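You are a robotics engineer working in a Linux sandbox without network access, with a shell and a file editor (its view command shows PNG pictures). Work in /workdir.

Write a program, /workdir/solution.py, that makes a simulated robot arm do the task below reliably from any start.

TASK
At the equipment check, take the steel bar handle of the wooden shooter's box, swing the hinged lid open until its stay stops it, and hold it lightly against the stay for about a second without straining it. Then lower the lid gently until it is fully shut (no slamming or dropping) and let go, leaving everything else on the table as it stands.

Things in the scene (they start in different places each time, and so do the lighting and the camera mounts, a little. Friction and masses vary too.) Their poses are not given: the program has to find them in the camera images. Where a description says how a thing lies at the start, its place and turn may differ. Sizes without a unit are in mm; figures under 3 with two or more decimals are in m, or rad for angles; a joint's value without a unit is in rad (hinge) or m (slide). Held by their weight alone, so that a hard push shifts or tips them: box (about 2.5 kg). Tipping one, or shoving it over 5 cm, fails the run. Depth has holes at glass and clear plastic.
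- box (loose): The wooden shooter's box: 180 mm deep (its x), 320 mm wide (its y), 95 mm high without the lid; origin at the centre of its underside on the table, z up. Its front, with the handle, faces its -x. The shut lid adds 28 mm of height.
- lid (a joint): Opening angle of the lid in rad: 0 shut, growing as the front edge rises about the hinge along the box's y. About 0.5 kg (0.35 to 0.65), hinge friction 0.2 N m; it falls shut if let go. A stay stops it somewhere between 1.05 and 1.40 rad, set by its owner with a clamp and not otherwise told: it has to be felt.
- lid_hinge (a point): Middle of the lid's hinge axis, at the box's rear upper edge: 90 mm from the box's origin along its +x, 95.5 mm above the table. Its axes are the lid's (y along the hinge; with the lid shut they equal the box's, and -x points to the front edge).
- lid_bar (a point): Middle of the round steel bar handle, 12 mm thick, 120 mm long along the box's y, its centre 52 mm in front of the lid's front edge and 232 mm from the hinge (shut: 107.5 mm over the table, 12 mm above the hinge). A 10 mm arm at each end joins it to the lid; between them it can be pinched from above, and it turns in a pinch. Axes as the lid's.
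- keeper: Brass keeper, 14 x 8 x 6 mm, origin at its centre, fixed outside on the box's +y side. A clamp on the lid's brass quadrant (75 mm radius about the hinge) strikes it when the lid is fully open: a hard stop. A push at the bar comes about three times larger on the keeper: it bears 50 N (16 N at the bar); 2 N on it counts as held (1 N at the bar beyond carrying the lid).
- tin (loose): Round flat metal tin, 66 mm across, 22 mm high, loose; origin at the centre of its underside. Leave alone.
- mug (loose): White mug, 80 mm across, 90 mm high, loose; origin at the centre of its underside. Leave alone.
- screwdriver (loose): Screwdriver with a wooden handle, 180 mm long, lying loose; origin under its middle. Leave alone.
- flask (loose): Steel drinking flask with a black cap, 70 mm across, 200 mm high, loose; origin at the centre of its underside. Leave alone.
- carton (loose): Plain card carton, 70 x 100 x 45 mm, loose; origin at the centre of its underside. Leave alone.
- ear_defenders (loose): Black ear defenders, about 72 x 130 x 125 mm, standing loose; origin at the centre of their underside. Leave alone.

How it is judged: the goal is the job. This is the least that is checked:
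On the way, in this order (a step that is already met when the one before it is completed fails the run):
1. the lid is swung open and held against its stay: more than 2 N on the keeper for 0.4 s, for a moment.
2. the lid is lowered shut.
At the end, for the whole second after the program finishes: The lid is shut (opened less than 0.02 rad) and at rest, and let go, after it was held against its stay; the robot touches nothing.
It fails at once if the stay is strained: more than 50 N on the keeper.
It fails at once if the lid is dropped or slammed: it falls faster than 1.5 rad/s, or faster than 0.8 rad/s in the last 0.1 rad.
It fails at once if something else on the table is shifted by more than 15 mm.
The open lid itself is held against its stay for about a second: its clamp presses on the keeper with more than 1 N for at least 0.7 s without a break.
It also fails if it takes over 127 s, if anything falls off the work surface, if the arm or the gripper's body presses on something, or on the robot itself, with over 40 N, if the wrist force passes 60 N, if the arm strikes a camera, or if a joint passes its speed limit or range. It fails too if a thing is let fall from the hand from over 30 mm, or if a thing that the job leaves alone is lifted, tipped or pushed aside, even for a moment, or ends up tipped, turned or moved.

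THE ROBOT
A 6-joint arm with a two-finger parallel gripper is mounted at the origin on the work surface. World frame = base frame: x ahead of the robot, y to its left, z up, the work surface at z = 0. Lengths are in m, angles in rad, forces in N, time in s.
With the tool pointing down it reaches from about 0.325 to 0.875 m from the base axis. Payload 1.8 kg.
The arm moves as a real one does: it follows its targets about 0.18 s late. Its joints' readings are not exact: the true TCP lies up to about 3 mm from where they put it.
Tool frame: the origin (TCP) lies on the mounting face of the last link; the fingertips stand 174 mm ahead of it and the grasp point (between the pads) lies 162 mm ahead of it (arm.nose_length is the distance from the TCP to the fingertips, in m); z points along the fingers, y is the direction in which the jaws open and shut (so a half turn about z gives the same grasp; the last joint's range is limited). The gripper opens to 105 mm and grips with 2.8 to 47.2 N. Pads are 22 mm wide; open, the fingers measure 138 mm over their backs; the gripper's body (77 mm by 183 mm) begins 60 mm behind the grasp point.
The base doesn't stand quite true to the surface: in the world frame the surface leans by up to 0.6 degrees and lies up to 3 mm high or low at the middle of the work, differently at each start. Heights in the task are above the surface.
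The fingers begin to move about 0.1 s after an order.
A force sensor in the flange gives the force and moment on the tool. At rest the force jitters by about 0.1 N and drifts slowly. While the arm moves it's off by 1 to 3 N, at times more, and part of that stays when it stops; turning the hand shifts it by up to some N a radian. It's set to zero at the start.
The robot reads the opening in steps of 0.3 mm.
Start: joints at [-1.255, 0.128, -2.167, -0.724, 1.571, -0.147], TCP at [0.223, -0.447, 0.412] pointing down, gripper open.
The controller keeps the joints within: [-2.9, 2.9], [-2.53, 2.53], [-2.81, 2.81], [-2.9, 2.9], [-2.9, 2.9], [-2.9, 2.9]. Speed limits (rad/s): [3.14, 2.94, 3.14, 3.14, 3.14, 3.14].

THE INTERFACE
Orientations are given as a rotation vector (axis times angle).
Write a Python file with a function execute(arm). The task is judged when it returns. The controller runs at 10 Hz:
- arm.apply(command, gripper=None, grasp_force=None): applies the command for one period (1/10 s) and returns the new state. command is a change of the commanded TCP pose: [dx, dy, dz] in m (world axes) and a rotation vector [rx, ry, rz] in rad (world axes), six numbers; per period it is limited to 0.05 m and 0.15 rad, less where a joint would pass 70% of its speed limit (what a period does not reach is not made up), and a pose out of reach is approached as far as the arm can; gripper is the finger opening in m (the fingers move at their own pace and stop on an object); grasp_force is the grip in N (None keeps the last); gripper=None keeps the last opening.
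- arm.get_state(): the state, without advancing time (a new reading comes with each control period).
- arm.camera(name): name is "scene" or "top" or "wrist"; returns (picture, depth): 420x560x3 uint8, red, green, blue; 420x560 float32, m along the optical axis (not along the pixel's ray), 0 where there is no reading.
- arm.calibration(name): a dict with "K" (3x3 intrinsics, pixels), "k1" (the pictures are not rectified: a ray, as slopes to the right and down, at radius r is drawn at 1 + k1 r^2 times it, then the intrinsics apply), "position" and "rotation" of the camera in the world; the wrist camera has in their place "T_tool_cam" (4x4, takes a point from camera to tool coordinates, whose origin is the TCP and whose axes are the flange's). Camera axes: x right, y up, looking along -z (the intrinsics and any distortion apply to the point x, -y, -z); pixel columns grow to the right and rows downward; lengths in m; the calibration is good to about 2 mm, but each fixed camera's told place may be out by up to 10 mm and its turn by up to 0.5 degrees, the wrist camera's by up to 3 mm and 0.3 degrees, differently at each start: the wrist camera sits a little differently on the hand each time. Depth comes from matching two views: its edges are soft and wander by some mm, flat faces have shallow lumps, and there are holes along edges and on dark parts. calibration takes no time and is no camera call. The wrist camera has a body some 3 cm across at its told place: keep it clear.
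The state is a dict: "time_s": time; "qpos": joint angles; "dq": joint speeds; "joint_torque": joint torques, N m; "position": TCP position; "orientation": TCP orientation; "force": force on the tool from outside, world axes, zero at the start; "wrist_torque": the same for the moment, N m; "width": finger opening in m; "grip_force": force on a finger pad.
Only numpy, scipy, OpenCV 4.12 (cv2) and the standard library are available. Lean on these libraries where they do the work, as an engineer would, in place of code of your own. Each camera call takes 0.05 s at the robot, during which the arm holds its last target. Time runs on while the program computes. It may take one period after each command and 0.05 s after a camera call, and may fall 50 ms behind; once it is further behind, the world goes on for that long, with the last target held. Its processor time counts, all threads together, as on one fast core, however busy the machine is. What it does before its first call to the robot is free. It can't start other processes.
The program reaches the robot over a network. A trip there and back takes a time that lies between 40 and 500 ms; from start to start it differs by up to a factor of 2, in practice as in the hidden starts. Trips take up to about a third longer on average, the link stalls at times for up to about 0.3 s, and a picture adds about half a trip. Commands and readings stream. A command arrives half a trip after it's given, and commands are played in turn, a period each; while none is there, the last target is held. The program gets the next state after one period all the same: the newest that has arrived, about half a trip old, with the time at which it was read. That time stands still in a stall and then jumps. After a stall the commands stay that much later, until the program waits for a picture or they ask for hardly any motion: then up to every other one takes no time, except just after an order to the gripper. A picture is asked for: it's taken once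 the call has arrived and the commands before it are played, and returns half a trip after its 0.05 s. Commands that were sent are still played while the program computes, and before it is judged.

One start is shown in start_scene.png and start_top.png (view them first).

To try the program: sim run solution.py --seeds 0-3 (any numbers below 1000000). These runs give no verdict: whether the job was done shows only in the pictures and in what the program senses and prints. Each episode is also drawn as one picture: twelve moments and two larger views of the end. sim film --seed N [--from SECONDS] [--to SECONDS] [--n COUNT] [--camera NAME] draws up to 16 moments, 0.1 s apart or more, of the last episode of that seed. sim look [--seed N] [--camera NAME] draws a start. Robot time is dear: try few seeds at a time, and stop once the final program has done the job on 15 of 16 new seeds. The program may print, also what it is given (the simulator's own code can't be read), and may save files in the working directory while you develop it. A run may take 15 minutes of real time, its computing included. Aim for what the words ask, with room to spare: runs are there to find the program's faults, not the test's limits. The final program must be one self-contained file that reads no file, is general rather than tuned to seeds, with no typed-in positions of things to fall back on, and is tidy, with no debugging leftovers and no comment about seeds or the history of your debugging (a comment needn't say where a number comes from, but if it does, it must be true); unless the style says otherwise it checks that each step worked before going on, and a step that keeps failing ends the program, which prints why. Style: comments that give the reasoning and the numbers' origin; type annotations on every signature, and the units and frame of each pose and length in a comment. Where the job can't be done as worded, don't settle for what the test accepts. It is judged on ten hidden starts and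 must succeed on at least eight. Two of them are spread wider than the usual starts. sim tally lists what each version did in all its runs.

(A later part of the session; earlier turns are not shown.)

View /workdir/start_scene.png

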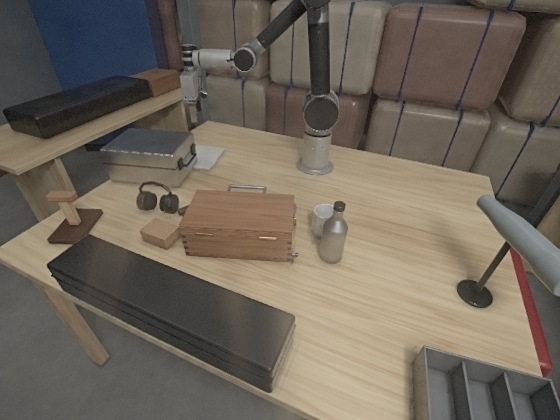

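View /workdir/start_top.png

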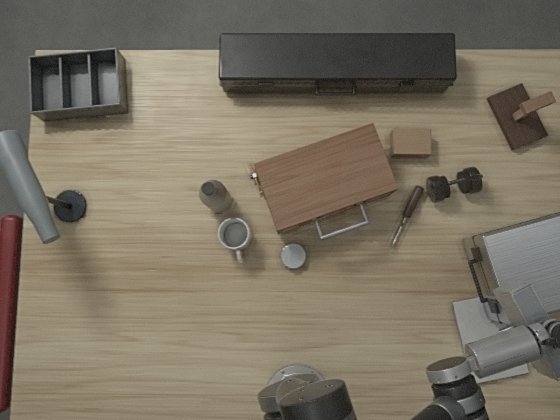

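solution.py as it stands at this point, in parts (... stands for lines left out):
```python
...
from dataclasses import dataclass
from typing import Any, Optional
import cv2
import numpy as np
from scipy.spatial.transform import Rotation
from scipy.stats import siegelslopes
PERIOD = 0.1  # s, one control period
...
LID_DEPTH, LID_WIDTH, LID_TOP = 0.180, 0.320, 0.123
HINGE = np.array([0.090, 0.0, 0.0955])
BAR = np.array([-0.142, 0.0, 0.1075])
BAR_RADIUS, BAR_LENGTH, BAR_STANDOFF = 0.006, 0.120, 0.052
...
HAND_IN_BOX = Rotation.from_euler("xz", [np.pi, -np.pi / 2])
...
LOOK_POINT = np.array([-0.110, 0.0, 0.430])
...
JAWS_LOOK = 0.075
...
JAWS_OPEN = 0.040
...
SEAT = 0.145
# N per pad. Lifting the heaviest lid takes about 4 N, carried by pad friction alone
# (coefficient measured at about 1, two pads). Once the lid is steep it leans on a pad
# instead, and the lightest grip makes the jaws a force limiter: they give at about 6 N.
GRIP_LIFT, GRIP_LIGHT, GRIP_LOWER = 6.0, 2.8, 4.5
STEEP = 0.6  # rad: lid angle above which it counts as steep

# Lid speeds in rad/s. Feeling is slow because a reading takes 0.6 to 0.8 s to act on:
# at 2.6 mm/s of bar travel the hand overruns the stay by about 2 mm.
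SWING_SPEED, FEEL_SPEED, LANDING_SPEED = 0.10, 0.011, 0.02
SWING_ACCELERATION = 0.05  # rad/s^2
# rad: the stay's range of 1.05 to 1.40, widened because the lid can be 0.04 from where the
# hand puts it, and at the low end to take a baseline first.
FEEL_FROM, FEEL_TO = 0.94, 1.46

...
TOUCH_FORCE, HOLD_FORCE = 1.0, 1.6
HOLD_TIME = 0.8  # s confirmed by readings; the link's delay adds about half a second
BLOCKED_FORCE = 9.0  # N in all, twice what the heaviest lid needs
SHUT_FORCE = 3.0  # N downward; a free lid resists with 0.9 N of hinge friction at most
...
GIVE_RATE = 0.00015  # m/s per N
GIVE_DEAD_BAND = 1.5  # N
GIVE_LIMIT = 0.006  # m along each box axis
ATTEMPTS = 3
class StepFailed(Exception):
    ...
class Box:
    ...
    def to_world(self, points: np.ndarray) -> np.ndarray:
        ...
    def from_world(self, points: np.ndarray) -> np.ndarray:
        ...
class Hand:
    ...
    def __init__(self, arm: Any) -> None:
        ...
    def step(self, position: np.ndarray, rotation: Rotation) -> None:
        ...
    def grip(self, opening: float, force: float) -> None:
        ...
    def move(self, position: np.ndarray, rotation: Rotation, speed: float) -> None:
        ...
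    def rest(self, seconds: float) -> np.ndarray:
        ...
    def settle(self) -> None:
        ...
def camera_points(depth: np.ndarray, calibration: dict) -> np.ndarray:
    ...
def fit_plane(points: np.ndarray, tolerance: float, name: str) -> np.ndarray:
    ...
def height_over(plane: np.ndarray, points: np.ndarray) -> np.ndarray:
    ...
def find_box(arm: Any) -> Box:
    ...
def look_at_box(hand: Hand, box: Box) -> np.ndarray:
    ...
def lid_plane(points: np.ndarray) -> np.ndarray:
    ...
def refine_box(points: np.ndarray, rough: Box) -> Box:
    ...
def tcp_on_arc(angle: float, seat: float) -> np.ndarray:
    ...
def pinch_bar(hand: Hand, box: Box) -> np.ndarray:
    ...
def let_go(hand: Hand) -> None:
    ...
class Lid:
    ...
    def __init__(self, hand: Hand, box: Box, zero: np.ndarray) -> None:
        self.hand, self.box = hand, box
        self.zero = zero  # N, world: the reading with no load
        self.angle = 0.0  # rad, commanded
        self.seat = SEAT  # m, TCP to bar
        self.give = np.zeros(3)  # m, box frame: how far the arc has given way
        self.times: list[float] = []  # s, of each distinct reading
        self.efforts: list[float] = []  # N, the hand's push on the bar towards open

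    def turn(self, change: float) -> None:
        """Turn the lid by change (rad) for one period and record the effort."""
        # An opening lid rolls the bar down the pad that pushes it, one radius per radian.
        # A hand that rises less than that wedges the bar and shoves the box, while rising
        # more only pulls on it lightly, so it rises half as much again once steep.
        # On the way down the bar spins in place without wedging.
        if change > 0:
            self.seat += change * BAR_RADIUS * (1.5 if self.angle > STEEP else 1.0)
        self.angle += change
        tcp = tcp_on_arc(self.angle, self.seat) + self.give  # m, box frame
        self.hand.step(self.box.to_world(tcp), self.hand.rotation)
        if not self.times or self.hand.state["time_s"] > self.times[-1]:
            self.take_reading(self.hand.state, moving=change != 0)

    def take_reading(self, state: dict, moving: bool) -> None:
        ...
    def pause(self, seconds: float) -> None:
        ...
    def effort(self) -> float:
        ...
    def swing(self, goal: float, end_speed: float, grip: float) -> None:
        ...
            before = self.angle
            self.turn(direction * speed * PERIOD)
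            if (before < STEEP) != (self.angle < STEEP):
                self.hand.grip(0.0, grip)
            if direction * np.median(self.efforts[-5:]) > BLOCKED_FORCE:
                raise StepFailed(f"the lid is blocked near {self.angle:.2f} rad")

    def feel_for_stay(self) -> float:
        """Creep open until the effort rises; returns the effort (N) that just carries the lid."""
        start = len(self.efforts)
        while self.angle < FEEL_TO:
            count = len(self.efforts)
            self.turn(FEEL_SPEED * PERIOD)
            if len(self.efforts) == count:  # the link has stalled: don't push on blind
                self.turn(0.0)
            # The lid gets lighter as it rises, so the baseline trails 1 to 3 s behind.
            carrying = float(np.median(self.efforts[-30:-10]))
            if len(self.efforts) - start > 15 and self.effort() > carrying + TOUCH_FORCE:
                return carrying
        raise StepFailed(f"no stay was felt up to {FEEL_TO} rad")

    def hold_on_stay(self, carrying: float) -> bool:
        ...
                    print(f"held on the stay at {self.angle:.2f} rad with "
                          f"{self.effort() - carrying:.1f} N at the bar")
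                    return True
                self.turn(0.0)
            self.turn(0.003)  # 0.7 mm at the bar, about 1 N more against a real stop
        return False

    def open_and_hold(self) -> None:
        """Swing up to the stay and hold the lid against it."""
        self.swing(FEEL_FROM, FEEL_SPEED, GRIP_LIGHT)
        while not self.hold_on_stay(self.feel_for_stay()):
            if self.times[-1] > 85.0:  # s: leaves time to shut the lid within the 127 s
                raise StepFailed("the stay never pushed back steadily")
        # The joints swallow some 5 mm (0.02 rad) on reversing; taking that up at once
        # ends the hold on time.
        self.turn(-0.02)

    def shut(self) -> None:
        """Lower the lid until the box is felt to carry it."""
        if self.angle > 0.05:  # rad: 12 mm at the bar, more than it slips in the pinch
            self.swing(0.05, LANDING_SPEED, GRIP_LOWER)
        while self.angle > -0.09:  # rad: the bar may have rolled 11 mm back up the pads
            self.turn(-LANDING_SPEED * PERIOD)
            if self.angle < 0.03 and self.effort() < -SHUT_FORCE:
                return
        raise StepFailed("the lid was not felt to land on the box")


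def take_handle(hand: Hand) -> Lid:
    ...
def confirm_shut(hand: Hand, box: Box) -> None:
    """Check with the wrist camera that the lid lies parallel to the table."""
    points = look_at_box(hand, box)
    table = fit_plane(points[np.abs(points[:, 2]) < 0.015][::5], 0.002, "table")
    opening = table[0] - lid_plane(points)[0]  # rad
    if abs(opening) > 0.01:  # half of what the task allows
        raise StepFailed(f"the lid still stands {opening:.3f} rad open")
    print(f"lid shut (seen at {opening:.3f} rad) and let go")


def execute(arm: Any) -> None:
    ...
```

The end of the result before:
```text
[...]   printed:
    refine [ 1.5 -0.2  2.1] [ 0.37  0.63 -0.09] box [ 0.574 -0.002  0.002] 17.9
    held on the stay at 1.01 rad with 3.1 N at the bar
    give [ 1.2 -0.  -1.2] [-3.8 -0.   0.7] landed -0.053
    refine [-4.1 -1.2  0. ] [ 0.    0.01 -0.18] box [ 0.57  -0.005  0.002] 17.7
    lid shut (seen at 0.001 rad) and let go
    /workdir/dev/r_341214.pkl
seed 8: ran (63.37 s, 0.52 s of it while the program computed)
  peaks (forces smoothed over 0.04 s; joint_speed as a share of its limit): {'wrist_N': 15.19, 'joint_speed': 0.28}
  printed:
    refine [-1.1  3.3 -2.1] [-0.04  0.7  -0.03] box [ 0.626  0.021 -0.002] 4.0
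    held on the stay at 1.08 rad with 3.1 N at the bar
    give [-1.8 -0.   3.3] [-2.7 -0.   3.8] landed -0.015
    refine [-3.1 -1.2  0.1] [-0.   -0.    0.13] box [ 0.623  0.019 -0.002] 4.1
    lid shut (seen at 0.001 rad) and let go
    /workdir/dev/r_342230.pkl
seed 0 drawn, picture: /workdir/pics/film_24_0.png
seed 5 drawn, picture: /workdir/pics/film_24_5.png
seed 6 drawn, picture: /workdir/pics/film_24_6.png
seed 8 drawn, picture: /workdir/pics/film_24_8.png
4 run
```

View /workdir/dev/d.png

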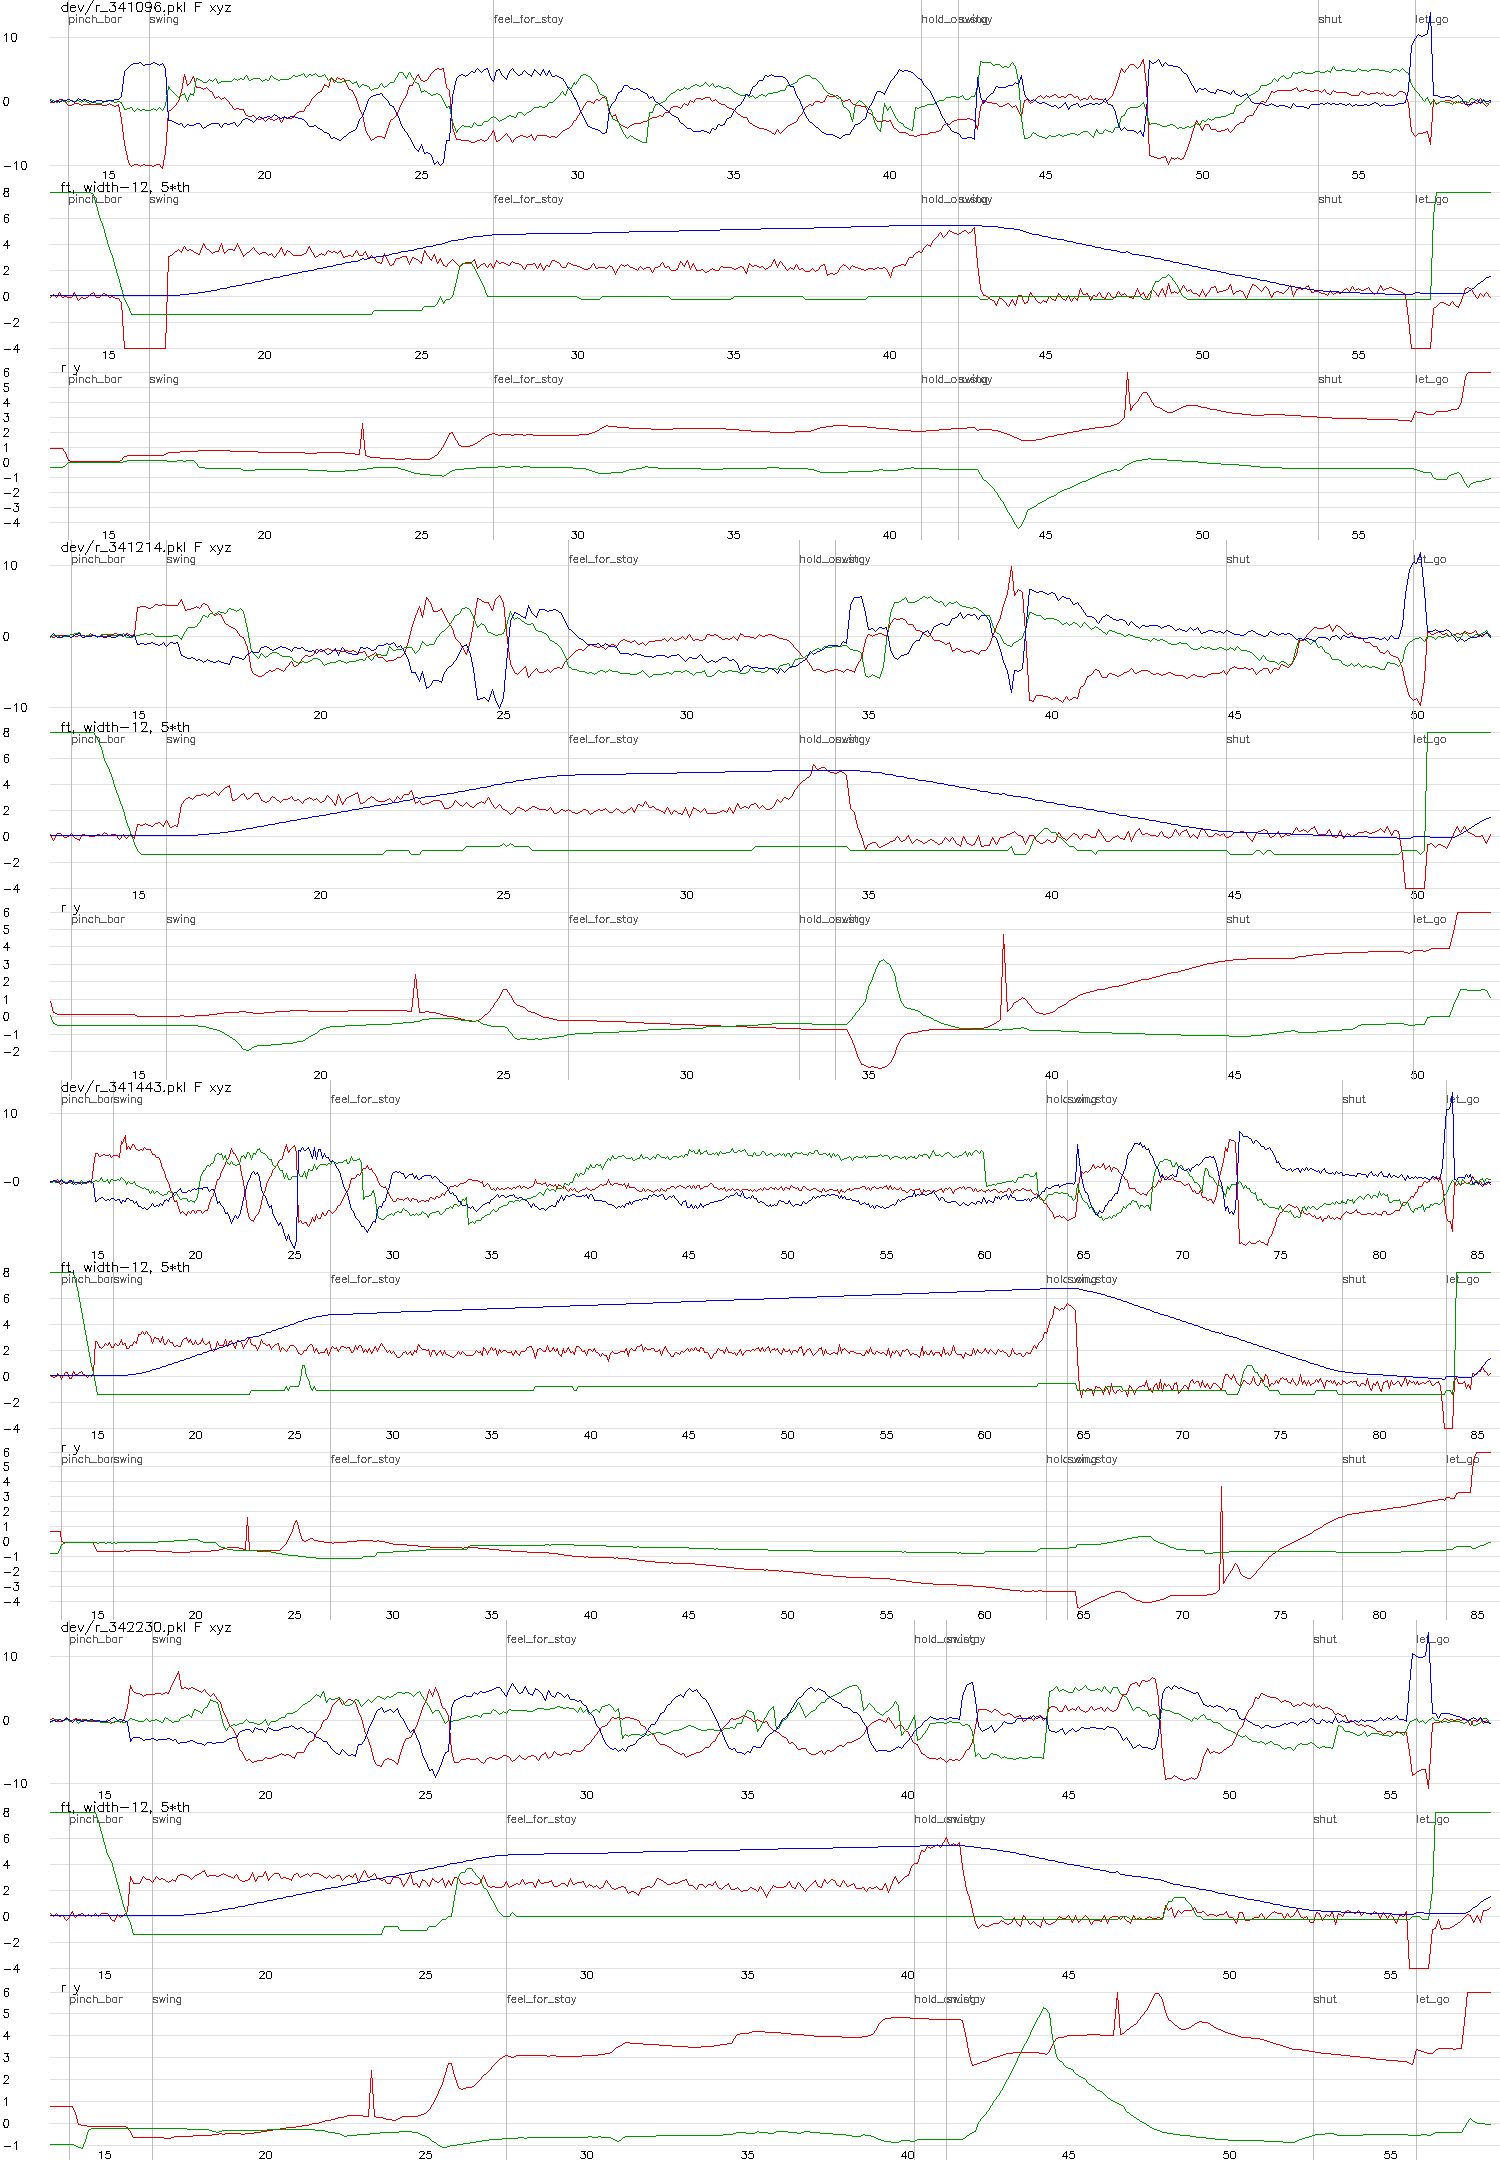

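```bash
cd /workdir; python3 - <<'E'
s=open('solution.py').read()
def rep(a,b):
    global s
    assert s.count(a)==1,a
    s=s.replace(a,b)
a=s.index("    def feel_for_stay("); b=s.index("    def open_and_hold(")
s=s[:a]+'''    def feel_for_stay(self) -> None:
        """Creep open until the effort rises over what just carries the lid."""
        start = len(self.efforts)
        while self.angle < FEEL_TO:
            count = len(self.efforts)
            self.turn(FEEL_SPEED * PERIOD)
            if len(self.efforts) == count:  # the link has stalled: halve the pace
                self.turn(0.0)
            # The lid gets lighter as it rises, so the baseline follows 1 to 3 s behind. It
            # may climb just 0.05 N/s: enough for sensor drift, too little to hide a soft stop.
            self.carrying = min(float(np.median(self.efforts[-30:-10])),
                                self.carrying + 0.05 * PERIOD)
            if len(self.efforts) - start > 15 and self.effort() > self.carrying + TOUCH_FORCE:
                return
        raise StepFailed(f"no stay was felt up to {FEEL_TO} rad")

    def hold_on_stay(self) -> bool:
        """Press with HOLD_FORCE or more for HOLD_TIME; False if nothing pushes back so."""
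        needed = self.carrying + HOLD_FORCE  # N
        for _ in range(4):
            self.pause(0.8)  # lets the commands under way play out
            while self.effort() > needed:
                smooth = np.convolve(self.efforts, np.ones(3) / 3)[:len(self.efforts)]
                last_slack = np.flatnonzero(smooth <= needed)[-1]
                if self.times[-1] - self.times[last_slack] >= HOLD_TIME:
                    print(f"held on the stay at about {self.angle:.2f} rad with "
                          f"{self.effort() - self.carrying:.1f} N at the bar")
                    return True
                self.turn(0.0)
            self.turn(0.003)  # rad: 0.7 mm at the bar, about 1 N more against a real stop
        return False

'''+s[b:]
rep('''        while not self.hold_on_stay(self.feel_for_stay()):
            if self.times[-1] > 85.0:  # s: leaves time to shut the lid within the 127 s
                raise StepFailed("the stay never pushed back steadily")
''','''        self.feel_for_stay()
        while not self.hold_on_stay():
            if self.times[-1] > 85.0:  # s: leaves time to shut the lid within the 127 s
                raise StepFailed("the stay never pushed back steadily")
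            self.feel_for_stay()
''')
rep('''        self.times: list[float] = []''','''        self.carrying = np.inf  # N, the effort that just carries the lid, once measured
        self.times: list[float] = []''')
rep('''        if self.angle > 0.05:  # rad: 12 mm at the bar, more than it slips in the pinch
            self.swing(0.05, LANDING''','''        if self.angle > 0.06:  # rad: 14 mm at the bar, more than it slips in the pinch
            self.swing(0.06, LANDING''')
rep('''    print(f"lid shut (seen at {opening:.3f} rad) and let go")''','''    shift = np.linalg.norm(refine_box(points, box).origin - box.origin)  # m
    print(f"lid shut (seen at {opening:.3f} rad) and let go; the box moved {shift * 1e3:.0f} mm")''')
rep("at 2.6 mm/s of bar travel the hand overruns the stay by about 2 mm.","at 2.6 mm/s of bar travel the hand runs on for about 2 mm.")
rep('''        # An opening lid''','''        # An opening lid''')
open('solution.py','w').write(s)
E
awk 'length>100' solution.py; sim run solution.py --seeds 100-103
```

```bash
cd /workdir; cat solution.py
```

```text
seed 100: ran (59.48 s, 0.42 s of it while the program computed)
  peaks (forces smoothed over 0.04 s; joint_speed as a share of its limit): {'wrist_N': 15.28, 'joint_speed': 0.39}
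  printed:
    held on the stay at about 1.03 rad with 2.7 N at the bar
    lid shut (seen at -0.000 rad) and let go; the box moved 4 mm
seed 101: ran (82.39 s, 0.42 s of it while the program computed)
  peaks (forces smoothed over 0.04 s; joint_speed as a share of its limit): {'wrist_N': 12.88, 'joint_speed': 0.3}
  printed:
    held on the stay at about 1.27 rad with 2.7 N at the bar
    lid shut (seen at 0.000 rad) and let go; the box moved 4 mm
seed 102: ran (70.35 s, 0.42 s of it while the program computed)
  peaks (forces smoothed over 0.04 s; joint_speed as a share of its limit): {'wrist_N': 17.17, 'joint_speed': 0.31}
  printed:
    held on the stay at about 1.14 rad with 3.0 N at the bar
    lid shut (seen at 0.000 rad) and let go; the box moved 5 mm
seed 103: ran (63.28 s, 0.45 s of it while the program computed)
  peaks (forces smoothed over 0.04 s; joint_speed as a share of its limit): {'wrist_N': 14.23, 'joint_speed': 0.27}
  printed:
    held on the stay at about 1.07 rad with 2.9 N at the bar
    lid shut (seen at 0.001 rad) and let go; the box moved 3 mm
seed 100 drawn, picture: /workdir/pics/film_28_100.png
seed 101 drawn, picture: /workdir/pics/film_28_101.png
seed 102 drawn, picture: /workdir/pics/film_28_102.png
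seed 103 drawn, picture: /workdir/pics/film_28_103.png
4 run
```

```text
"""Open the shooter's box to its stay, hold it there lightly, and shut it again.

The top camera finds the lid and the wrist camera measures the handle. The hand then
pinches the bar from above and carries it round the hinge without turning, since turning
shifts the force sensor's zero by several N. The stay and the shut position are both felt.

Units are m, rad, N and s. Frames: "world" (robot base), "tool" (origin at the TCP) and
"box" (origin under the middle of the box, x from handle to hinge, y along the hinge, z up).
"""
from dataclasses import dataclass
from typing import Any, Optional

import cv2
import numpy as np
from scipy.spatial.transform import Rotation
from scipy.stats import siegelslopes

PERIOD = 0.1  # s, one control period

# The box as the task describes it: m, box frame, lid shut.
LID_DEPTH, LID_WIDTH, LID_TOP = 0.180, 0.320, 0.123
HINGE = np.array([0.090, 0.0, 0.0955])
BAR = np.array([-0.142, 0.0, 0.1075])
BAR_RADIUS, BAR_LENGTH, BAR_STANDOFF = 0.006, 0.120, 0.052

# Tool axes in the box frame: fingers down, jaws closing across the bar.
HAND_IN_BOX = Rotation.from_euler("xz", [np.pi, -np.pi / 2])
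# TCP for the wrist picture (m, box frame). The camera is then above the lid's front edge
# and the fingertips are 56 mm higher than the tallest loose thing, the flask.
LOOK_POINT = np.array([-0.110, 0.0, 0.430])
# m of jaw opening for that picture: neither finger hides the edge or the handle.
JAWS_LOOK = 0.075
# m of opening round the bar: a finger is 16.5 mm thick, so it clears the lid by 15 mm.
JAWS_OPEN = 0.040
# m from the TCP to the bar along tool z. The pads span about 130 to 174 mm; the bar is
# seated high on them because it travels towards the tips as the lid opens.
SEAT = 0.145

# N per pad. Lifting the heaviest lid takes about 4 N, carried by pad friction alone
# (coefficient measured at about 1, two pads). Once the lid is steep it leans on a pad
# instead, and the lightest grip makes the jaws a force limiter: they give at about 6 N.
GRIP_LIFT, GRIP_LIGHT, GRIP_LOWER = 6.0, 2.8, 4.5
STEEP = 0.6  # rad: lid angle above which it counts as steep

# Lid speeds in rad/s. Feeling is slow because a reading takes 0.6 to 0.8 s to act on:
# at 2.6 mm/s of bar travel the hand runs on for about 2 mm.
SWING_SPEED, FEEL_SPEED, LANDING_SPEED = 0.10, 0.011, 0.02
SWING_ACCELERATION = 0.05  # rad/s^2
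# rad: the stay's range of 1.05 to 1.40, widened because the lid can be 0.04 from where the
# hand puts it, and at the low end to take a baseline first.
FEEL_FROM, FEEL_TO = 0.94, 1.46

# N at the bar, along its path, beyond carrying the lid. The task counts 1 N as held and
# 16 N as strain, but about 6 N would already rock the 2.5 kg box on its rear edge.
TOUCH_FORCE, HOLD_FORCE = 1.0, 1.6
HOLD_TIME = 0.8  # s confirmed by readings; the link's delay adds about half a second
BLOCKED_FORCE = 9.0  # N in all, twice what the heaviest lid needs
SHUT_FORCE = 3.0  # N downward; a free lid resists with 0.9 N of hinge friction at most

# Errors of the arc load the hinge radially. That can slide the box (5 N is enough) or use
# up the jaws' 6 N before the stay is met, so the arc gives way to radial force. The low
# rate and the dead band limit hunting through the link's delay; the cap keeps the bar on
# the pads.
GIVE_RATE = 0.00015  # m/s per N
GIVE_DEAD_BAND = 1.5  # N
GIVE_LIMIT = 0.006  # m along each box axis

ATTEMPTS = 3


class StepFailed(Exception):
    """A step did not pass its check; the message says why."""


@dataclass
class Box:
    """Pose of the box frame in the world."""

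    origin: np.ndarray  # m, world
    rotation: Rotation  # box to world

    def to_world(self, points: np.ndarray) -> np.ndarray:
        """Points in m, from the box frame to the world."""
        return self.origin + self.rotation.apply(points)

    def from_world(self, points: np.ndarray) -> np.ndarray:
        """Points in m, from the world to the box frame."""
        return (points - self.origin) @ self.rotation.as_matrix()


class Hand:
    """Absolute TCP targets on top of the arm's incremental commands."""

    def __init__(self, arm: Any) -> None:
        self.arm = arm
        self.state = arm.get_state()
        self.position = np.array(self.state["position"])  # m, world, commanded
        self.rotation = Rotation.from_rotvec(self.state["orientation"])  # tool to world

    def step(self, position: np.ndarray, rotation: Rotation) -> None:
        """Command a nearby TCP pose (m, world) for one period."""
        turn = (rotation * self.rotation.inv()).as_rotvec()
        self.state = self.arm.apply(np.r_[position - self.position, turn])
        self.position, self.rotation = position, rotation

    def grip(self, opening: float, force: float) -> None:
        """Order a jaw opening (m) and grip (N); takes one period."""
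        self.state = self.arm.apply(np.zeros(6), gripper=opening, grasp_force=force)

    def move(self, position: np.ndarray, rotation: Rotation, speed: float) -> None:
        """Ease along a straight line to a TCP pose (m, world), peaking at speed (m/s)."""
        start, start_rotation = self.position, self.rotation
        turn = (rotation * start_rotation.inv()).as_rotvec()
        # Turning peaks at 0.9 rad/s, under the controller's 1.5, so nothing is clipped.
        duration = np.pi / 2 * max(np.linalg.norm(position - start) / speed,
                                   np.linalg.norm(turn) / 0.9)
        count = max(3, int(np.ceil(duration / PERIOD)))
        for share in (1 - np.cos(np.pi * np.arange(1, count + 1) / count)) / 2:
            self.step(start + share * (position - start),
                      Rotation.from_rotvec(share * turn) * start_rotation)

    def rest(self, seconds: float) -> np.ndarray:
        """Hold the target; returns the mean force reading (N, world)."""
        forces = []
        for _ in range(round(seconds / PERIOD)):
            self.step(self.position, self.rotation)
            forces.append(self.state["force"])
        return np.mean(forces, axis=0)

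    def settle(self) -> None:
        """Wait until the readings show the arm at its target."""
        self.rest(0.8)  # link delay plus the arm's lag
        for _ in range(30):
            # 3 mm: the commanded pose starts about 1 mm from the reported one.
            if np.linalg.norm(self.state["position"] - self.position) < 0.003:
                self.rest(0.3)
                return
            self.rest(PERIOD)
        raise StepFailed("the arm did not reach its target")


def camera_points(depth: np.ndarray, calibration: dict) -> np.ndarray:
    """The valid pixels of a depth picture as N x 3 points (m, camera frame)."""
    rows, columns = np.nonzero(depth > 0)
    pixels = np.c_[columns, rows].astype(np.float32)[:, None]
    distortion = np.array([calibration["k1"], 0.0, 0.0, 0.0])
    slopes = cv2.undistortPoints(pixels, np.asarray(calibration["K"]), distortion)[:, 0]
    return np.c_[slopes[:, 0], -slopes[:, 1], -np.ones(len(rows))] * depth[rows, columns, None]


def fit_plane(points: np.ndarray, tolerance: float, name: str) -> np.ndarray:
    """(a, b, c) of the near-level plane z = a x + b y + c that most points (m) lie on."""
    if len(points) < 500:
        raise StepFailed(f"too few depth readings on the {name}")
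    design = np.c_[points[:, :2], np.ones(len(points))]
    plane = np.array([0.0, 0.0, np.median(points[:, 2])])
    for band in tolerance * np.array([4, 2, 1, 1]):
        near = np.abs(height_over(plane, points)) < band
        plane = np.linalg.lstsq(design[near], points[near, 2], rcond=None)[0]
    return plane


def height_over(plane: np.ndarray, points: np.ndarray) -> np.ndarray:
    """Height (m) of points over a plane given in the same frame."""
    return points[:, 2] - points[:, :2] @ plane[:2] - plane[2]


def find_box(arm: Any) -> Box:
    """Rough pose from the top camera: the lid-sized rectangle at the lid's height."""
    calibration = arm.calibration("top")
    points = camera_points(arm.camera("top")[1], calibration)
    points = Rotation.from_rotvec(calibration["rotation"]).apply(points) + calibration["position"]
    table = fit_plane(points[np.abs(points[:, 2]) < 0.04][::9], 0.005, "table")
    level = points[np.abs(height_over(table, points) - LID_TOP) < 0.010, :2]

    cell = 0.005  # m, about two pixels of the top camera
    edges = np.arange(-1.0, 1.0, cell)  # m, world x and y: all of the arm's reach
    occupied = (np.histogram2d(*level.T, bins=[edges, edges])[0] > 0).astype(np.float32)
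    dx, dy = np.mgrid[-44:45, -44:45] * cell  # m, holds the lid and its rim at any turn
    best_score, best_yaw, best_cell = -np.inf, 0.0, (0, 0)
    for yaw in np.radians(np.arange(-90, 90, 2)):
        outside = np.maximum(np.abs(dx * np.cos(yaw) + dy * np.sin(yaw)) - LID_DEPTH / 2,
                             np.abs(dy * np.cos(yaw) - dx * np.sin(yaw)) - LID_WIDTH / 2)
        # An empty rim is asked for too, so that a larger flat top does not match.
        lid, rim = outside < 0, (outside > 0) & (outside < 0.02)
        score = cv2.filter2D(occupied, -1, (lid / lid.sum() - rim / rim.sum()).astype(np.float32))
        if score.max() > best_score:
            best_score, best_yaw = score.max(), yaw
            best_cell = np.unravel_index(score.argmax(), score.shape)
    if best_score < 0.65:  # 1 is a perfect match
        raise StepFailed("the top camera shows nothing shaped like the lid")

    centre = edges[list(best_cell)] + cell / 2  # m, world
    # The handle is sought on the long side nearer the robot; the wrist camera confirms it.
    if centre @ [np.cos(best_yaw), np.sin(best_yaw)] < 0:
        best_yaw += np.pi
    return Box(np.r_[centre, 0.0], Rotation.from_euler("z", best_yaw))


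def look_at_box(hand: Hand, box: Box) -> np.ndarray:
    """Take a wrist picture from above the handle; returns its points (m, box frame)."""
    hand.grip(JAWS_LOOK, GRIP_LIFT)
    hand.move(box.to_world(LOOK_POINT), box.rotation * HAND_IN_BOX, 0.3)
    hand.settle()
    calibration = hand.arm.calibration("wrist")
    mount = np.asarray(calibration["T_tool_cam"])
    points = camera_points(hand.arm.camera("wrist")[1], calibration) @ mount[:3, :3].T
    points += mount[:3, 3]  # m, tool frame

    # The fingers stand symmetrically about tool y = 0, which reveals the camera's mounting
    # error across the jaws. They are read on their sides, half a pad's width from the axis.
    x, y, z = points.T
    sides = y[(np.abs(x - 0.011) < 0.005) & (np.abs(y) < JAWS_LOOK) & (z > 0.145) & (z < 0.168)]
    if min(np.sum(sides > 0), np.sum(sides < 0)) > 30:
        points[:, 1] -= (np.median(sides[sides > 0]) + np.median(sides[sides < 0])) / 2

    state = hand.arm.get_state()
    return box.from_world(Rotation.from_rotvec(state["orientation"]).apply(points)
                          + state["position"])


def lid_plane(points: np.ndarray) -> np.ndarray:
    """Plane of the lid's top among points (m, box frame), read 25 mm inside its edges."""
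    half_size = [LID_DEPTH / 2 - 0.025, LID_WIDTH / 2 - 0.025, 0.025]
    inside = np.all(np.abs(points - [0.0, 0.0, LID_TOP]) < half_size, axis=1)
    return fit_plane(points[inside][::5], 0.002, "lid")


def refine_box(points: np.ndarray, rough: Box) -> Box:
    """Pose from wrist points (m, in the rough box frame).

    The lid's top gives tilt and height, its front edge the yaw, and the handle the place.
    """
    plane = lid_plane(points)
    height = height_over(plane, points)
    front = points[(np.abs(height) < 0.003) & (np.abs(points[:, 0] + LID_DEPTH / 2) < 0.04)]
    edge = []  # m: (y, x) of the front edge in each 5 mm strip
    for y in np.arange(-0.13, 0.13, 0.005):
        strip = front[np.abs(front[:, 1] - y) < 0.0025, 0]
        if len(strip) > 30:
            edge.append((y, np.sort(strip)[2]))  # the outermost two may be strays
    if len(edge) < 20:
        raise StepFailed("the wrist camera does not show the lid's front edge")
    edge_y, edge_x = np.transpose(edge)
    slope, offset = siegelslopes(edge_x, edge_y)

    # The upper side of the handle is some 11 mm below the lid's top.
    steel = points[(np.abs(height + 0.011) < 0.004) & (np.abs(points[:, 1]) < 0.09)]
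    ahead = offset + slope * steel[:, 1] - steel[:, 0]  # m in front of the edge
    arms = steel[(ahead > 0.015) & (ahead < 0.040), 1]
    bar = ahead[(np.abs(ahead - BAR_STANDOFF) < 0.015) & (np.abs(steel[:, 1]) < 0.04)]
    if min(np.sum(arms > 0), np.sum(arms < 0), len(bar)) < 30:
        raise StepFailed("the wrist camera does not show the handle")
    left, right = np.median(arms[arms > 0]), np.median(arms[arms < 0])
    if abs(left - right - BAR_LENGTH) > 0.015 or abs(np.median(bar) - BAR_STANDOFF) > 0.006:
        raise StepFailed("what the wrist camera shows does not measure like the handle")

    up = [-plane[0], -plane[1], 1.0]
    along = [slope, 1.0, plane[0] * slope + plane[1]]
    correction = Rotation.align_vectors([up, along], [[0, 0, 1], [0, 1, 0]])[0]
    bar_y = (left + right) / 2
    bar_x = offset + slope * bar_y - np.median(bar)
    bar_z = plane @ [bar_x, bar_y, 1.0] - (LID_TOP - BAR[2])
    origin = np.array([bar_x, bar_y, bar_z]) - correction.apply(BAR)
    return Box(rough.to_world(origin), rough.rotation * correction)


def tcp_on_arc(angle: float, seat: float) -> np.ndarray:
    """TCP (m, box frame) with the lid at angle (rad) and the bar seat (m) below the TCP."""
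    return HINGE + Rotation.from_euler("y", angle).apply(BAR - HINGE) + [0.0, 0.0, seat]


def pinch_bar(hand: Hand, box: Box) -> np.ndarray:
    """Pinch the bar; returns the force reading (N, world) of the empty hand there."""
    rotation = box.rotation * HAND_IN_BOX
    seated = tcp_on_arc(0.0, SEAT)  # m, box frame
    hand.grip(JAWS_OPEN, GRIP_LIFT)
    hand.move(box.to_world(seated + [0.0, 0.0, 0.05]), rotation, 0.15)
    hand.settle()
    free = hand.rest(0.3)
    # The joints stick for several mm when they reverse, and not all equally long. Going
    # 6 mm too deep and coming back up gets that over with while the jaws are still open.
    for rise in np.linspace(0.05, -0.006, 20):  # m, box z
        hand.step(box.to_world(seated + [0.0, 0.0, rise]), rotation)
        if np.linalg.norm(hand.state["force"] - free) > 8.0:  # N, clear of the motion error
            raise StepFailed("the fingers struck something on the way down to the bar")
    hand.rest(0.5)
    hand.move(box.to_world(seated), rotation, 0.01)
    hand.grip(0.022, GRIP_LIFT)
    hand.settle()
    zero = hand.rest(0.6)
    # Closing at 8 mm/s keeps the first pad from knocking the box if the bar is off centre.
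    for opening in np.arange(0.022, 0.009, -0.0008):
        hand.grip(opening, GRIP_LIFT)
    hand.grip(0.0, GRIP_LIFT)
    hand.rest(0.8)
    if abs(hand.state["width"] - 2 * BAR_RADIUS) > 0.003:
        raise StepFailed(f"the jaws closed to {hand.state['width'] * 1e3:.1f} mm, not on the bar")
    return zero


def let_go(hand: Hand) -> None:
    """Open the jaws and lift them straight up, clear of the handle."""
    hand.grip(JAWS_OPEN, GRIP_LIFT)
    for _ in range(30):
        hand.rest(PERIOD)
        if hand.state["width"] > JAWS_OPEN - 0.003:
            hand.move(hand.position + [0.0, 0.0, 0.08], hand.rotation, 0.1)
            hand.settle()
            return
    raise StepFailed("the jaws did not open")


class Lid:
    """The lid, moved by its pinched bar."""

    def __init__(self, hand: Hand, box: Box, zero: np.ndarray) -> None:
        self.hand, self.box = hand, box
        self.zero = zero  # N, world: the reading with no load
        self.angle = 0.0  # rad, commanded
        self.seat = SEAT  # m, TCP to bar
        self.give = np.zeros(3)  # m, box frame: how far the arc has given way
        self.carrying = np.inf  # N, the effort that just carries the lid, once measured
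        self.times: list[float] = []  # s, of each distinct reading
        self.efforts: list[float] = []  # N, the hand's push on the bar towards open

    def turn(self, change: float) -> None:
        """Turn the lid by change (rad) for one period and record the effort."""
        # An opening lid rolls the bar down the pad that pushes it, one radius per radian.
        # A hand that rises less than that wedges the bar and shoves the box, while rising
        # more only pulls on it lightly, so it rises half as much again once steep.
        # On the way down the bar spins in place without wedging.
        if change > 0:
            self.seat += change * BAR_RADIUS * (1.5 if self.angle > STEEP else 1.0)
        self.angle += change
        tcp = tcp_on_arc(self.angle, self.seat) + self.give  # m, box frame
        self.hand.step(self.box.to_world(tcp), self.hand.rotation)
        if not self.times or self.hand.state["time_s"] > self.times[-1]:
            self.take_reading(self.hand.state, moving=change != 0)

    def take_reading(self, state: dict, moving: bool) -> None:
        """Split the force into the effort that turns the lid and the part the hinge bears."""
        if state["width"] < BAR_RADIUS:
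            raise StepFailed("the bar slipped out of the jaws")
        fingers = Rotation.from_rotvec(state["orientation"]).apply([0.0, 0.0, 1.0])
        spoke = self.box.from_world(state["position"] + self.seat * fingers) - HINGE  # m, box
        outward = spoke / np.linalg.norm(spoke)
        force = self.box.rotation.inv().apply(state["force"] - self.zero)  # N on the hand, box
        self.times.append(state["time_s"])
        self.efforts.append(float(-force @ np.cross([0.0, 1.0, 0.0], outward)))
        if moving:
            radial = force @ outward
            radial -= np.clip(radial, -GIVE_DEAD_BAND, GIVE_DEAD_BAND)
            self.give = np.clip(self.give + GIVE_RATE * radial * PERIOD * outward,
                                -GIVE_LIMIT, GIVE_LIMIT)

    def pause(self, seconds: float) -> None:
        """Keep the lid where it is, still recording."""
        for _ in range(round(seconds / PERIOD)):
            self.turn(0.0)

    def effort(self) -> float:
        """The present effort (N), over three readings to calm the sensor's noise."""
        return float(np.mean(self.efforts[-3:]))

    def swing(self, goal: float, end_speed: float, grip: float) -> None:
        """Swing to goal (rad), arriving at end_speed (rad/s); grip (N) is set on passing STEEP."""
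        direction, speed = np.sign(goal - self.angle), end_speed
        while (remaining := direction * (goal - self.angle)) > 0:
            speed = min(speed + SWING_ACCELERATION * PERIOD, SWING_SPEED,
                        np.sqrt(end_speed ** 2 + 2 * SWING_ACCELERATION * remaining))
            before = self.angle
            self.turn(direction * speed * PERIOD)
            if (before < STEEP) != (self.angle < STEEP):
                self.hand.grip(0.0, grip)
            if direction * np.median(self.efforts[-5:]) > BLOCKED_FORCE:
                raise StepFailed(f"the lid is blocked near {self.angle:.2f} rad")

    def feel_for_stay(self) -> None:
        """Creep open until the effort rises over what just carries the lid."""
        start = len(self.efforts)
        while self.angle < FEEL_TO:
            count = len(self.efforts)
            self.turn(FEEL_SPEED * PERIOD)
            if len(self.efforts) == count:  # the link has stalled: halve the pace
                self.turn(0.0)
            # The lid gets lighter as it rises, so the baseline follows 1 to 3 s behind. It
            # may climb just 0.05 N/s: enough for sensor drift, too little to hide a soft stop.
            self.carrying = min(float(np.median(self.efforts[-30:-10])),
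                                self.carrying + 0.05 * PERIOD)
            if len(self.efforts) - start > 15 and self.effort() > self.carrying + TOUCH_FORCE:
                return
        raise StepFailed(f"no stay was felt up to {FEEL_TO} rad")

    def hold_on_stay(self) -> bool:
        """Press with HOLD_FORCE or more for HOLD_TIME; False if nothing pushes back so."""
        needed = self.carrying + HOLD_FORCE  # N
        for _ in range(4):
            self.pause(0.8)  # lets the commands under way play out
            while self.effort() > needed:
                smooth = np.convolve(self.efforts, np.ones(3) / 3)[:len(self.efforts)]
                last_slack = np.flatnonzero(smooth <= needed)[-1]
                if self.times[-1] - self.times[last_slack] >= HOLD_TIME:
                    print(f"held on the stay at about {self.angle:.2f} rad with "
                          f"{self.effort() - self.carrying:.1f} N at the bar")
                    return True
                self.turn(0.0)
            self.turn(0.003)  # rad: 0.7 mm at the bar, about 1 N more against a real stop
        return False

    def open_and_hold(self) -> None:
        """Swing up to the stay and hold the lid against it."""
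        self.swing(FEEL_FROM, FEEL_SPEED, GRIP_LIGHT)
        self.feel_for_stay()
        while not self.hold_on_stay():
            if self.times[-1] > 85.0:  # s: leaves time to shut the lid within the 127 s
                raise StepFailed("the stay never pushed back steadily")
            self.feel_for_stay()
        # The joints swallow some 5 mm (0.02 rad) on reversing; taking that up at once
        # ends the hold on time.
        self.turn(-0.02)

    def shut(self) -> None:
        """Lower the lid until the box is felt to carry it."""
        if self.angle > 0.06:  # rad: 14 mm at the bar, more than it slips in the pinch
            self.swing(0.06, LANDING_SPEED, GRIP_LOWER)
        while self.angle > -0.09:  # rad: the bar may have rolled 11 mm back up the pads
            self.turn(-LANDING_SPEED * PERIOD)
            if self.angle < 0.03 and self.effort() < -SHUT_FORCE:
                return
        raise StepFailed("the lid was not felt to land on the box")


def take_handle(hand: Hand) -> Lid:
    """Find the box and pinch its bar, starting afresh if a check fails."""
    rough: Optional[Box] = None
    for attempt in range(1, ATTEMPTS + 1):
        try:
            # Once the arm is over the box it hides the lid from the top camera.
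            rough = rough or find_box(hand.arm)
            rough = box = refine_box(look_at_box(hand, rough), rough)
            return Lid(hand, box, pinch_bar(hand, box))
        except StepFailed as failure:
            print(f"taking the handle, attempt {attempt}: {failure}")
            let_go(hand)
    raise StepFailed("the handle could not be taken")


def confirm_shut(hand: Hand, box: Box) -> None:
    """Check with the wrist camera that the lid lies parallel to the table."""
    points = look_at_box(hand, box)
    table = fit_plane(points[np.abs(points[:, 2]) < 0.015][::5], 0.002, "table")
    opening = table[0] - lid_plane(points)[0]  # rad
    if abs(opening) > 0.01:  # half of what the task allows
        raise StepFailed(f"the lid still stands {opening:.3f} rad open")
    shift = np.linalg.norm(refine_box(points, box).origin - box.origin)  # m
    print(f"lid shut (seen at {opening:.3f} rad) and let go; the box moved {shift * 1e3:.0f} mm")


def execute(arm: Any) -> None:
    """Do the job; a step that fails ends the program with its reason."""
    hand = Hand(arm)
    try:
        lid = take_handle(hand)
        try:
            lid.open_and_hold()
        except StepFailed as failure:
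            # The lid would fall if it were let go, so it is put down in any case.
            print(f"opening failed: {failure}; lowering the lid")
        lid.shut()
        let_go(hand)
        confirm_shut(hand, lid.box)
    except StepFailed as failure:
        print(f"stopped: {failure}")
```

View /workdir/pics/film_28_100.png

```bash
cd /workdir; cat > dev/a10.py <<'E'
import sys,glob,pickle; sys.path.insert(0,'.')
from solution import *
d=pickle.load(open('dev/h_1012.pkl','rb')); o,Rb=d['o'],d['Rb']
for k in 'ab':
    (iw,z),c=d[k]['wrist']; T=c['T_tool_cam']; s=d[k]['s']; Pt=camera_points(z,c)@T[:3,:3].T+T[:3,3]
    P=(Rotation.from_rotvec(s['orientation']).apply(Pt)+s['position']-o)@Rb; a=d['ang'] if k=='b' else 0
    Q=Rotation.from_euler('y',-a).apply(P-HINGE); q=Q[(np.abs(Q[:,0]+.105)<.06)&(np.abs(Q[:,1])<.13)&(np.abs(Q[:,2]-.0275)<.012)]
    print(k,a-np.arctan(fit_plane(q,.001,'')[0]),fit_plane(P[np.abs(P[:,2])<.01],.002,''))
    (im,z),c=d[k]['scene']; P=(Rotation.from_rotvec(c['rotation']).apply(camera_points(z,c))+c['position']-o)@Rb
    q=P[(np.abs(P[:,0]-.095)<.012)&(np.abs(P[:,1])<.14)&(np.abs(P[:,2]-.05)<.03)]; print(' rear face',np.linalg.lstsq(np.c_[q[:,1:],q[:,0]*0+1],q[:,0],rcond=None)[0])
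E
python3 dev/a10.py; sim film --seed 100 --from 33 --to 39 --n 8 --camera scene
```

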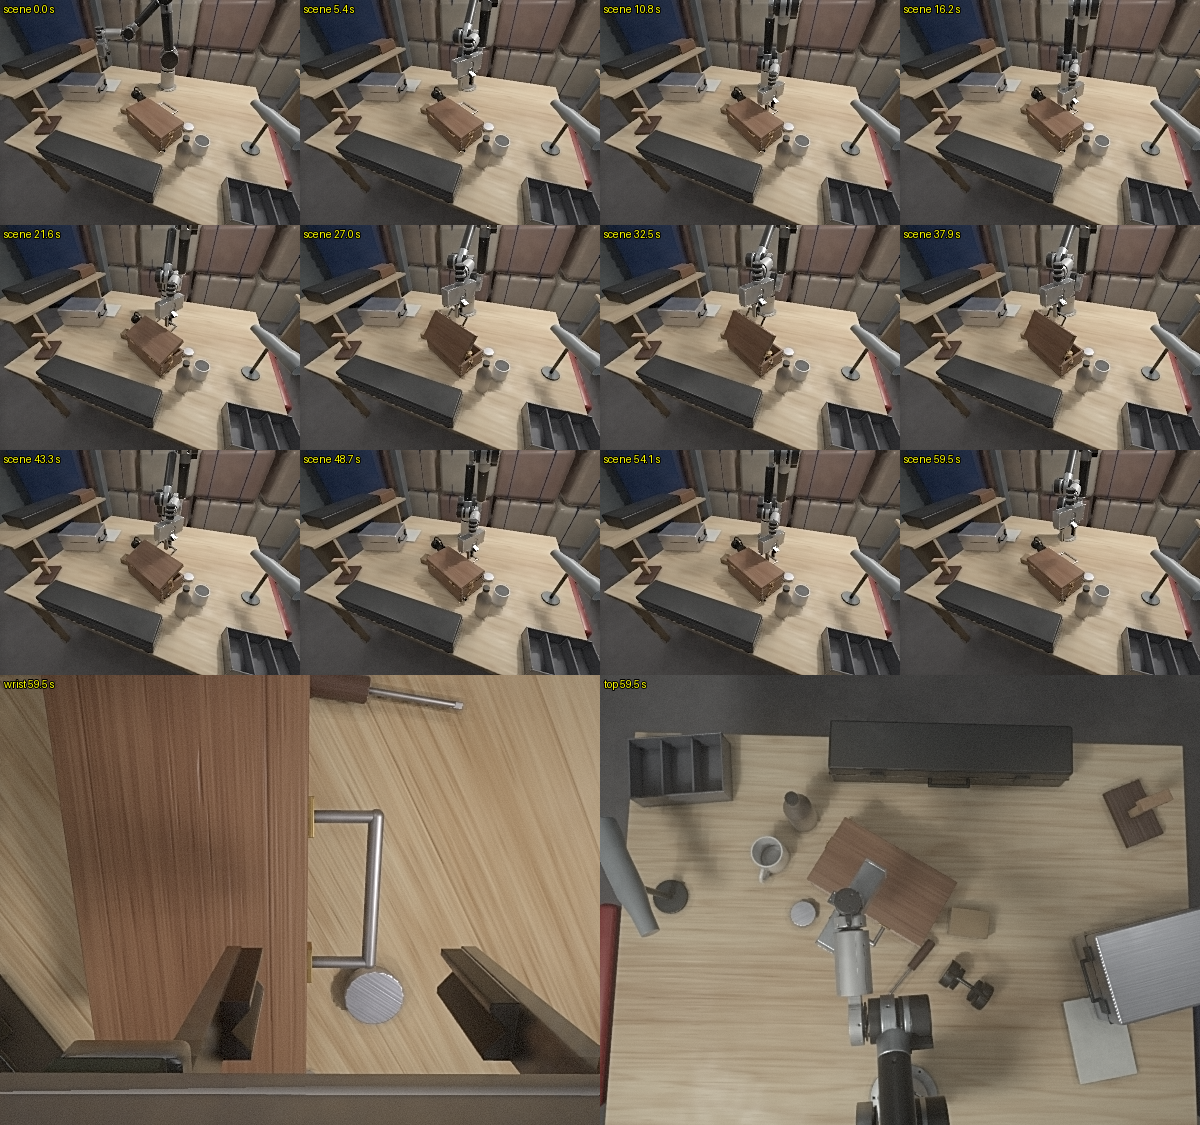

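```text
a 0.00024911319786027214 [8.02354443e-04 3.25102187e-04 8.08079638e-05]
 rear face [-0.01162478 -0.03173584  0.09817299]
b 1.0359664917952927 [ 0.00041482 -0.0007055  -0.00040819]
 rear face [-0.02014849 -0.00560838  0.09277403]
picture: /workdir/pics/part_0_100.png
```

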